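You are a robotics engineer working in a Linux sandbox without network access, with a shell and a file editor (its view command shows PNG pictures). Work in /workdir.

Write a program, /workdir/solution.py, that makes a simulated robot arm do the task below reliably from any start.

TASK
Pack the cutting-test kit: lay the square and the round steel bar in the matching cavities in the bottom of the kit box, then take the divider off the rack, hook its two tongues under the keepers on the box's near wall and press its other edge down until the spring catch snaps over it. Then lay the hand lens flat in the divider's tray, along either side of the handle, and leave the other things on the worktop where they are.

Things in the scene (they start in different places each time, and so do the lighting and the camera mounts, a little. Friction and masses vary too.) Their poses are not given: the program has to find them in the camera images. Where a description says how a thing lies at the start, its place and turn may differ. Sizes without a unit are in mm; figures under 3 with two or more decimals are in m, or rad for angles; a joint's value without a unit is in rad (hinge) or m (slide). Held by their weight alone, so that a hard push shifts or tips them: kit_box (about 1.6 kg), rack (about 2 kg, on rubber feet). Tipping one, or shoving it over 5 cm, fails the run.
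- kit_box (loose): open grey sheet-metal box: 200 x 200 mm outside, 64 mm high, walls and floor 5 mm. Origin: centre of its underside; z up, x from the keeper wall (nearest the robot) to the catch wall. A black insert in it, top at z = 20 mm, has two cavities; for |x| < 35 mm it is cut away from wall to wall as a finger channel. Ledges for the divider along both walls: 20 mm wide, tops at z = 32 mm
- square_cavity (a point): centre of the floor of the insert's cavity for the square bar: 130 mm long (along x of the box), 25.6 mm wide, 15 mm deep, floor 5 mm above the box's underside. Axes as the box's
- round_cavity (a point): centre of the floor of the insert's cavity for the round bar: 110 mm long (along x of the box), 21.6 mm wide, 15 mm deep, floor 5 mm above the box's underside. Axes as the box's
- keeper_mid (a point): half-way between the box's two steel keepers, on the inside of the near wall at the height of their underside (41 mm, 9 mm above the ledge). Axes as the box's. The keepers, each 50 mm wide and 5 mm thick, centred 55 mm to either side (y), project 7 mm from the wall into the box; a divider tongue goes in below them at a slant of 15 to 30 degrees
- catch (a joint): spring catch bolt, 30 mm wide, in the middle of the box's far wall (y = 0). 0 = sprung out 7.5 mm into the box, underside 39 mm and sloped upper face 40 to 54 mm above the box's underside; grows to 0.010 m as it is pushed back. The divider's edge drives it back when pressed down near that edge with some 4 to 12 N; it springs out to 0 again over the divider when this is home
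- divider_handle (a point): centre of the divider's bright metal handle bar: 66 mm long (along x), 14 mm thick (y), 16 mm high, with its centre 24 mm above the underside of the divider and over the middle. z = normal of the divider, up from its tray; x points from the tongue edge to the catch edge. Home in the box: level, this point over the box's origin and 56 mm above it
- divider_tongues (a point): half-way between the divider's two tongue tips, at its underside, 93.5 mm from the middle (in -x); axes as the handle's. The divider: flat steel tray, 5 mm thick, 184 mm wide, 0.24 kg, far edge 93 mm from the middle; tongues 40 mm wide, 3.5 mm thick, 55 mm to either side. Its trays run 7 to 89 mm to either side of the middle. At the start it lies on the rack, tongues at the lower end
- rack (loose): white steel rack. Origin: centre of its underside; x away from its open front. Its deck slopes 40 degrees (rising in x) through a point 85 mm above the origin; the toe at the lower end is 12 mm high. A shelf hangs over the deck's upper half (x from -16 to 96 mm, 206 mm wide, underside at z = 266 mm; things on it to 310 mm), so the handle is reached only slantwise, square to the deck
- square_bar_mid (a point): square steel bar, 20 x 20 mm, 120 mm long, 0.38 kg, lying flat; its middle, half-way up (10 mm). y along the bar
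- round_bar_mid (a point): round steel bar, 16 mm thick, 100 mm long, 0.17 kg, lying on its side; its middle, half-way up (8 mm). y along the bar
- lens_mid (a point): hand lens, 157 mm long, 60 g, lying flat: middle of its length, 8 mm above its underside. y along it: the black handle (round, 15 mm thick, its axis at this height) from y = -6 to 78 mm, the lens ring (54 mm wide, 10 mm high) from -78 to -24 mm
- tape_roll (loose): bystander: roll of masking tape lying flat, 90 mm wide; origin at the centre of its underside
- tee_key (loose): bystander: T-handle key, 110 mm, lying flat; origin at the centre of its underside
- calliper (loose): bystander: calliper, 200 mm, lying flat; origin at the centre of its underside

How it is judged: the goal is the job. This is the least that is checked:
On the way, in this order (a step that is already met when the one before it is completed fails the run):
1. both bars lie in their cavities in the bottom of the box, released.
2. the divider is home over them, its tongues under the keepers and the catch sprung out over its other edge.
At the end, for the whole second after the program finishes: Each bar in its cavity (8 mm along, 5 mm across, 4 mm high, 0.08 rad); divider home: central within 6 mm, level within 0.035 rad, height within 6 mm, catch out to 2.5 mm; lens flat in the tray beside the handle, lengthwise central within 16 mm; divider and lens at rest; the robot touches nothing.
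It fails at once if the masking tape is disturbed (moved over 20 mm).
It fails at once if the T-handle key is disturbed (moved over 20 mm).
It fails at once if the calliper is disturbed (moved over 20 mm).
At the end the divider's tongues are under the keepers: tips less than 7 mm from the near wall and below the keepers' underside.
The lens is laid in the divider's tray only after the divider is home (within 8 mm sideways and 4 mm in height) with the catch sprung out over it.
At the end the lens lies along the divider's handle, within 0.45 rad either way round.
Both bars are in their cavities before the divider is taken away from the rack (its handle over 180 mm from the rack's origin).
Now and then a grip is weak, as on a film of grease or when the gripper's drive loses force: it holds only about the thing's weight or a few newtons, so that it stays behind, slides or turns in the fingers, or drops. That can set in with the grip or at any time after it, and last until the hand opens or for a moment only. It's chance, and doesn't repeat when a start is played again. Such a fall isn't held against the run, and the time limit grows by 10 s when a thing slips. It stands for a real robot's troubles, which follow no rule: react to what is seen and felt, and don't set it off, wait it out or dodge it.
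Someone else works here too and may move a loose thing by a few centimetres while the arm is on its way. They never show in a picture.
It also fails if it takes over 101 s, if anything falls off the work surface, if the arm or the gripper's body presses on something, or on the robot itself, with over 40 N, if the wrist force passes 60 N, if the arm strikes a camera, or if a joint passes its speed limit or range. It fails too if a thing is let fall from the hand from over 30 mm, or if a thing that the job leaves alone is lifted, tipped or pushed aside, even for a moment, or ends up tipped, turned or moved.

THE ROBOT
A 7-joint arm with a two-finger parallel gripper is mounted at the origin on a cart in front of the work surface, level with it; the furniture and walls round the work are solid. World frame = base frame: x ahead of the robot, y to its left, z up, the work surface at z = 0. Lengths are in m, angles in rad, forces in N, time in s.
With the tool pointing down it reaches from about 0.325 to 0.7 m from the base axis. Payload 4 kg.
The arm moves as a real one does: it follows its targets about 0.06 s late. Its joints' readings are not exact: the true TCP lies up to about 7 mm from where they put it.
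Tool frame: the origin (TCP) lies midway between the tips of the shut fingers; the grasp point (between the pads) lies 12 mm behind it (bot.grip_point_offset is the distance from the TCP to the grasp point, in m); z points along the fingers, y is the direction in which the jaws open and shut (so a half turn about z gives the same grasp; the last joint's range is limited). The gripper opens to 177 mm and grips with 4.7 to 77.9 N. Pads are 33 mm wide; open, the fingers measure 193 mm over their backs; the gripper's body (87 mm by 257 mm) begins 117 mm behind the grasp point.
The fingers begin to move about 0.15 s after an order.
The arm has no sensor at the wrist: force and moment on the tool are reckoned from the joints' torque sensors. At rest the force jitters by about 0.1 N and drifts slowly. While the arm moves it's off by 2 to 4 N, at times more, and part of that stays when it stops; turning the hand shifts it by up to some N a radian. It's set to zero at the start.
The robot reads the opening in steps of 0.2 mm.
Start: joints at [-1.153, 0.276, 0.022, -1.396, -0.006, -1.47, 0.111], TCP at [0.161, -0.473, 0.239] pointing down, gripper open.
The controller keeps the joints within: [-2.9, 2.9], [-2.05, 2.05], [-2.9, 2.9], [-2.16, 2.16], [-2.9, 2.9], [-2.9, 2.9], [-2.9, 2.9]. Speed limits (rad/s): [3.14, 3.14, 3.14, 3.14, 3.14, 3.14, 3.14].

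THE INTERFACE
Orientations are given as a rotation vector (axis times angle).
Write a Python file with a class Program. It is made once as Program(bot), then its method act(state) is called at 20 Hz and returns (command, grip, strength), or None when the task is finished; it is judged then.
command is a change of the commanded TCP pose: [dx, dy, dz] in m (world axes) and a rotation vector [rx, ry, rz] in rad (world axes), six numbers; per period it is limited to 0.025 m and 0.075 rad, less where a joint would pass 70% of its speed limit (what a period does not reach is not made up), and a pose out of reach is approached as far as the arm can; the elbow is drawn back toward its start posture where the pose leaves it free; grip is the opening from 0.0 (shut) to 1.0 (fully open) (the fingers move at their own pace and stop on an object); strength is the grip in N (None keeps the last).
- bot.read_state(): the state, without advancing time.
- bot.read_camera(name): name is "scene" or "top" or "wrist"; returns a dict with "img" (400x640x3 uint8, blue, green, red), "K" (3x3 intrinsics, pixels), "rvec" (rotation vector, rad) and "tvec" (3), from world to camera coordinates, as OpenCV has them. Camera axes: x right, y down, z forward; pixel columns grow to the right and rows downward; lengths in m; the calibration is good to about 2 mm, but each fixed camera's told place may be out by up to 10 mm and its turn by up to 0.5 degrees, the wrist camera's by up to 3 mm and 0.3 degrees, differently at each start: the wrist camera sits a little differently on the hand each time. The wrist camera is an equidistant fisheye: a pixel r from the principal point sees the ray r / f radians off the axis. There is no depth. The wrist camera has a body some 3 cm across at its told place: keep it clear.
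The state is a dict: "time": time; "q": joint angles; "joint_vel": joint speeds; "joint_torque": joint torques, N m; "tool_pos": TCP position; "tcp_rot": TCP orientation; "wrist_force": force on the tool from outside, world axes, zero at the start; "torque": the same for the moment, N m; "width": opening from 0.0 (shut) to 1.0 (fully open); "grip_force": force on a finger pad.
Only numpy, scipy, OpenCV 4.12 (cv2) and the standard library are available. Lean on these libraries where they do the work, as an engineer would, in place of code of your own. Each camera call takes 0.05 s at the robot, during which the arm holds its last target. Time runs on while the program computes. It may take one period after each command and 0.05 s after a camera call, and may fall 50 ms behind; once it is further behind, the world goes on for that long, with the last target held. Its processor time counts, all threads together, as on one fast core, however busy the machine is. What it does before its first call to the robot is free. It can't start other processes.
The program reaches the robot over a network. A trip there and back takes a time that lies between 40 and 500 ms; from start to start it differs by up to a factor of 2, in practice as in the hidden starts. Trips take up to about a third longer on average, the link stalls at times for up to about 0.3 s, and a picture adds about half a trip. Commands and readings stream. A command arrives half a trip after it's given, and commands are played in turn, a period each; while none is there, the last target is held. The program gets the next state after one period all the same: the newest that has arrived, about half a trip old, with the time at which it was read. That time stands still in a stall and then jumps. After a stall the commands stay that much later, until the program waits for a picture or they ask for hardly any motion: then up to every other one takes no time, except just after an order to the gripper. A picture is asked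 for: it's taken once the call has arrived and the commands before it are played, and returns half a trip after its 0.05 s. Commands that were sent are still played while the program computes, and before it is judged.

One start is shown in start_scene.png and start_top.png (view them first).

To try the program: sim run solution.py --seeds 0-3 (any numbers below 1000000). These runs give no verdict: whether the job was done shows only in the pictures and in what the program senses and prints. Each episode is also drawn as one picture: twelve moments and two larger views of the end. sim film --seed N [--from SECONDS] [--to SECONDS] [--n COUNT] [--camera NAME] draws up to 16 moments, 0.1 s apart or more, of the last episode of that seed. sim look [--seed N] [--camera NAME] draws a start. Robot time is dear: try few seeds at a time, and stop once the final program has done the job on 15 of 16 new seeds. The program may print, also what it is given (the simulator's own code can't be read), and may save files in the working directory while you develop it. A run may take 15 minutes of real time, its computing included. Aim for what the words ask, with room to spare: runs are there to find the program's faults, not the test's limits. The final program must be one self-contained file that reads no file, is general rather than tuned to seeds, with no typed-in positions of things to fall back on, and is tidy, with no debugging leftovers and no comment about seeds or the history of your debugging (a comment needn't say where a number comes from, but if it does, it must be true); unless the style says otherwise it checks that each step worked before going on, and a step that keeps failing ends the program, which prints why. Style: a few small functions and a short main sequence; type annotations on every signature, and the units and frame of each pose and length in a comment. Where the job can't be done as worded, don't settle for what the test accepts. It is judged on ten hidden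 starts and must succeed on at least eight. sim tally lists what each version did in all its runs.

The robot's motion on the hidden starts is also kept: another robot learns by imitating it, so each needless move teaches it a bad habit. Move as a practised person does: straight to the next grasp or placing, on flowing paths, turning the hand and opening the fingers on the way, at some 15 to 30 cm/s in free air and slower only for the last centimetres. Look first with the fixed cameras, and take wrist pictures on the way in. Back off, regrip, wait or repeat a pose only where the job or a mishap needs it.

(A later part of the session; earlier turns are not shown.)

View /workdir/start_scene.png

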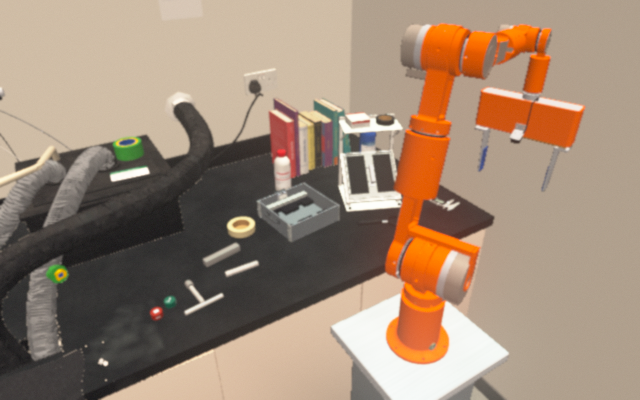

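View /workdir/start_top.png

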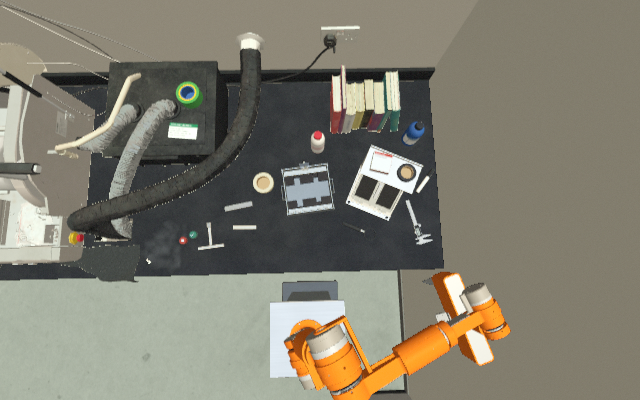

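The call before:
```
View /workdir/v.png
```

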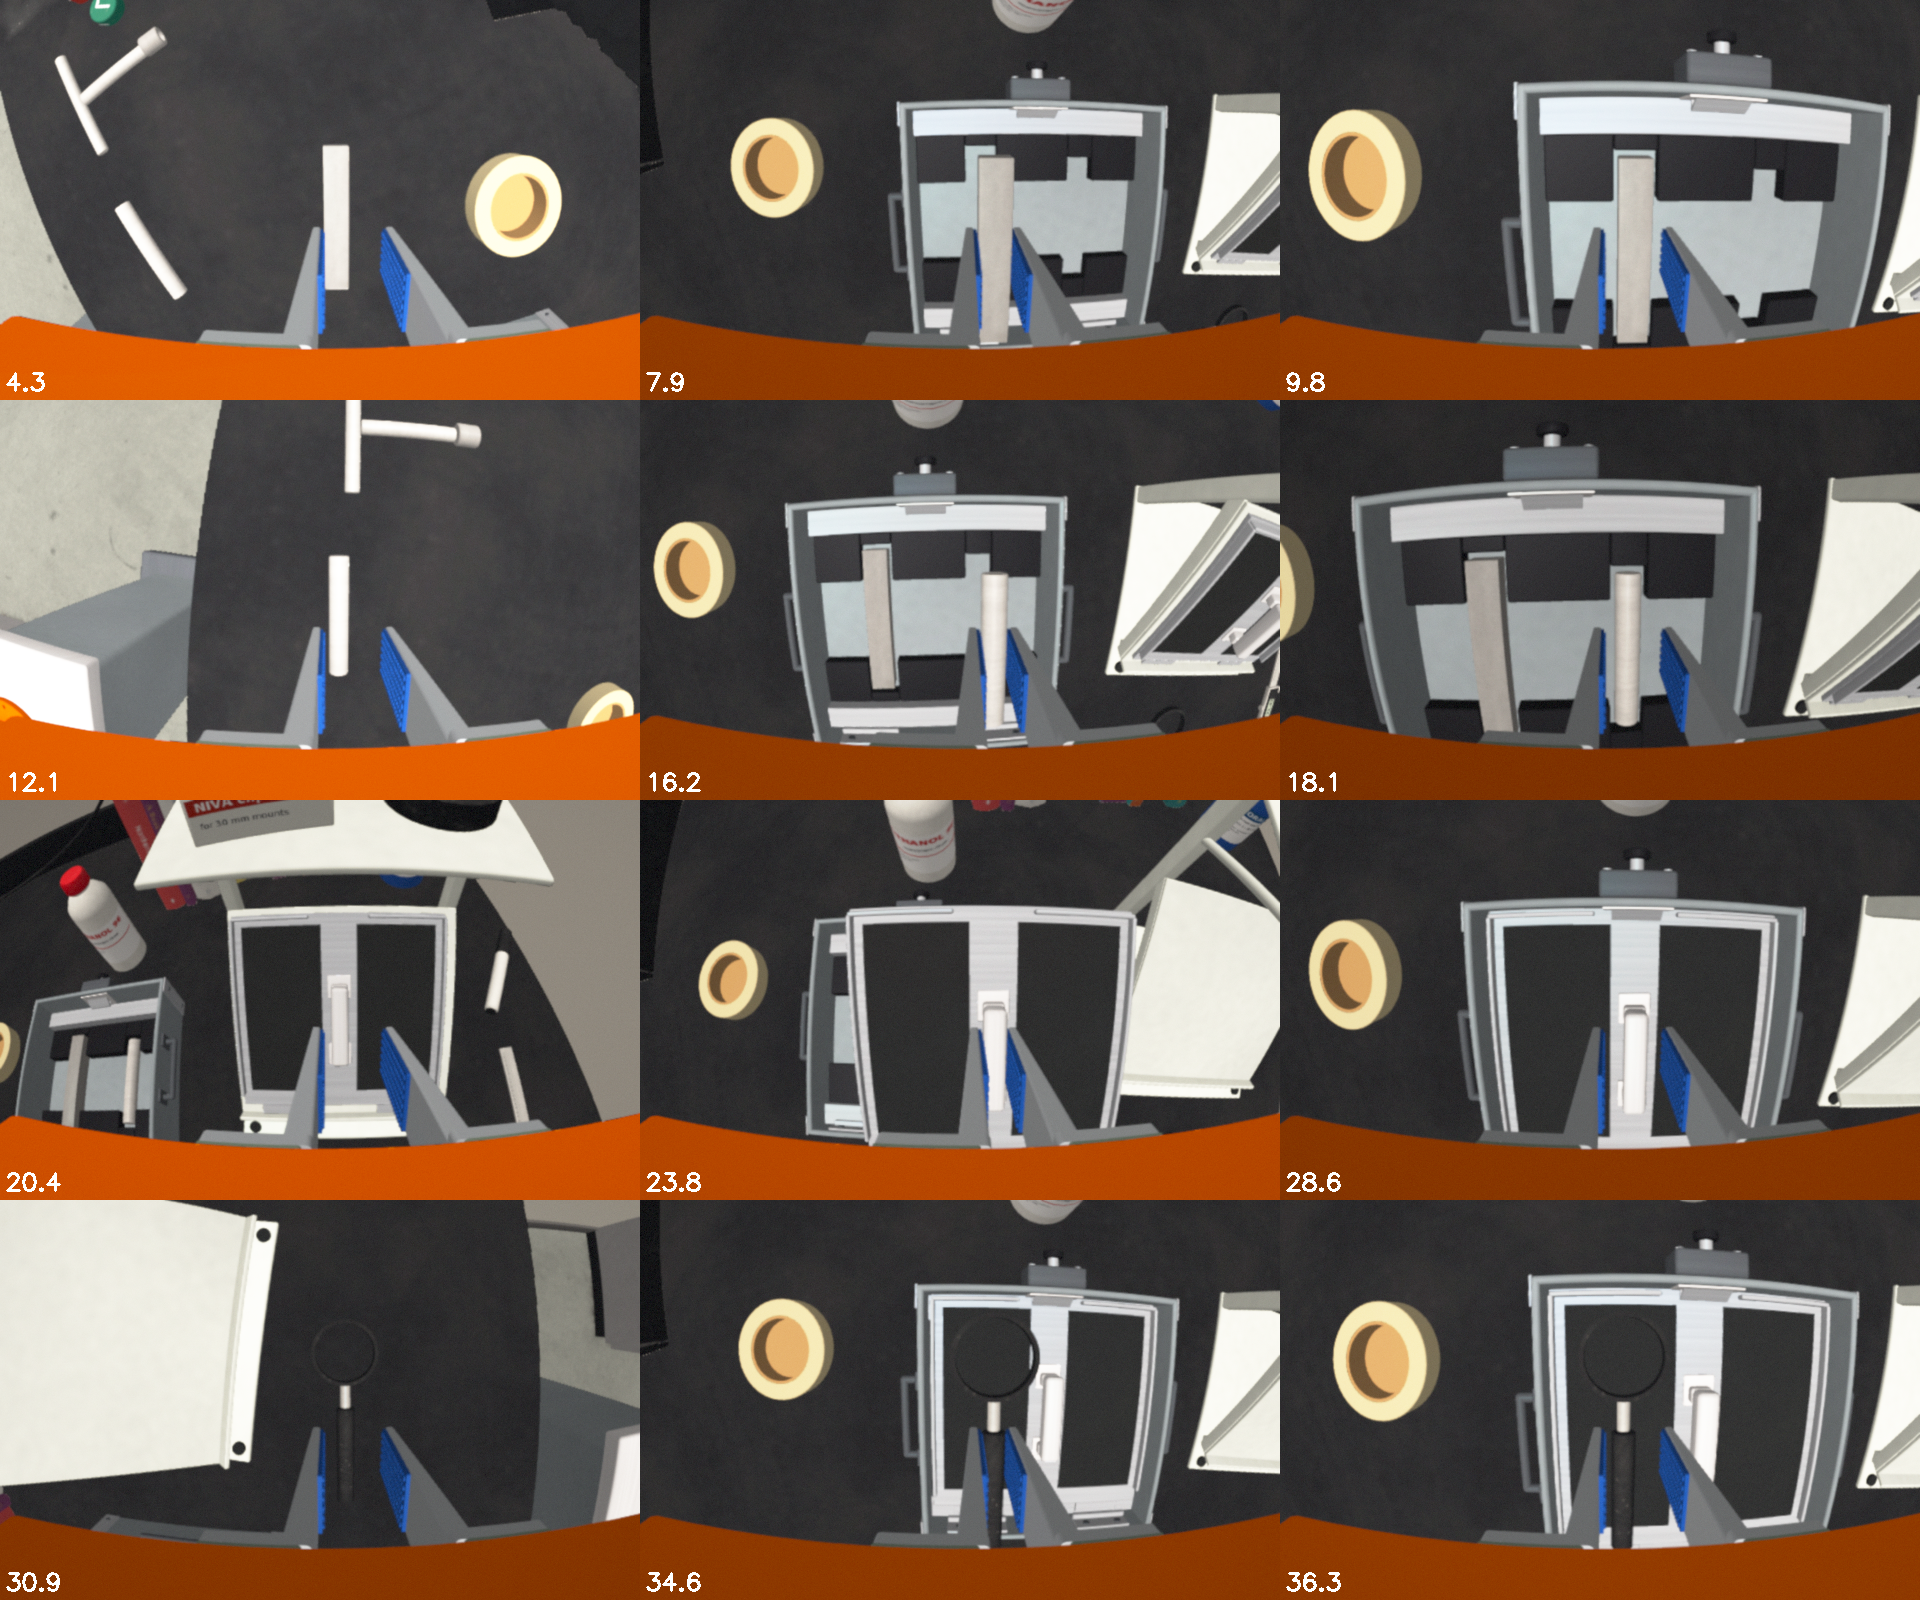

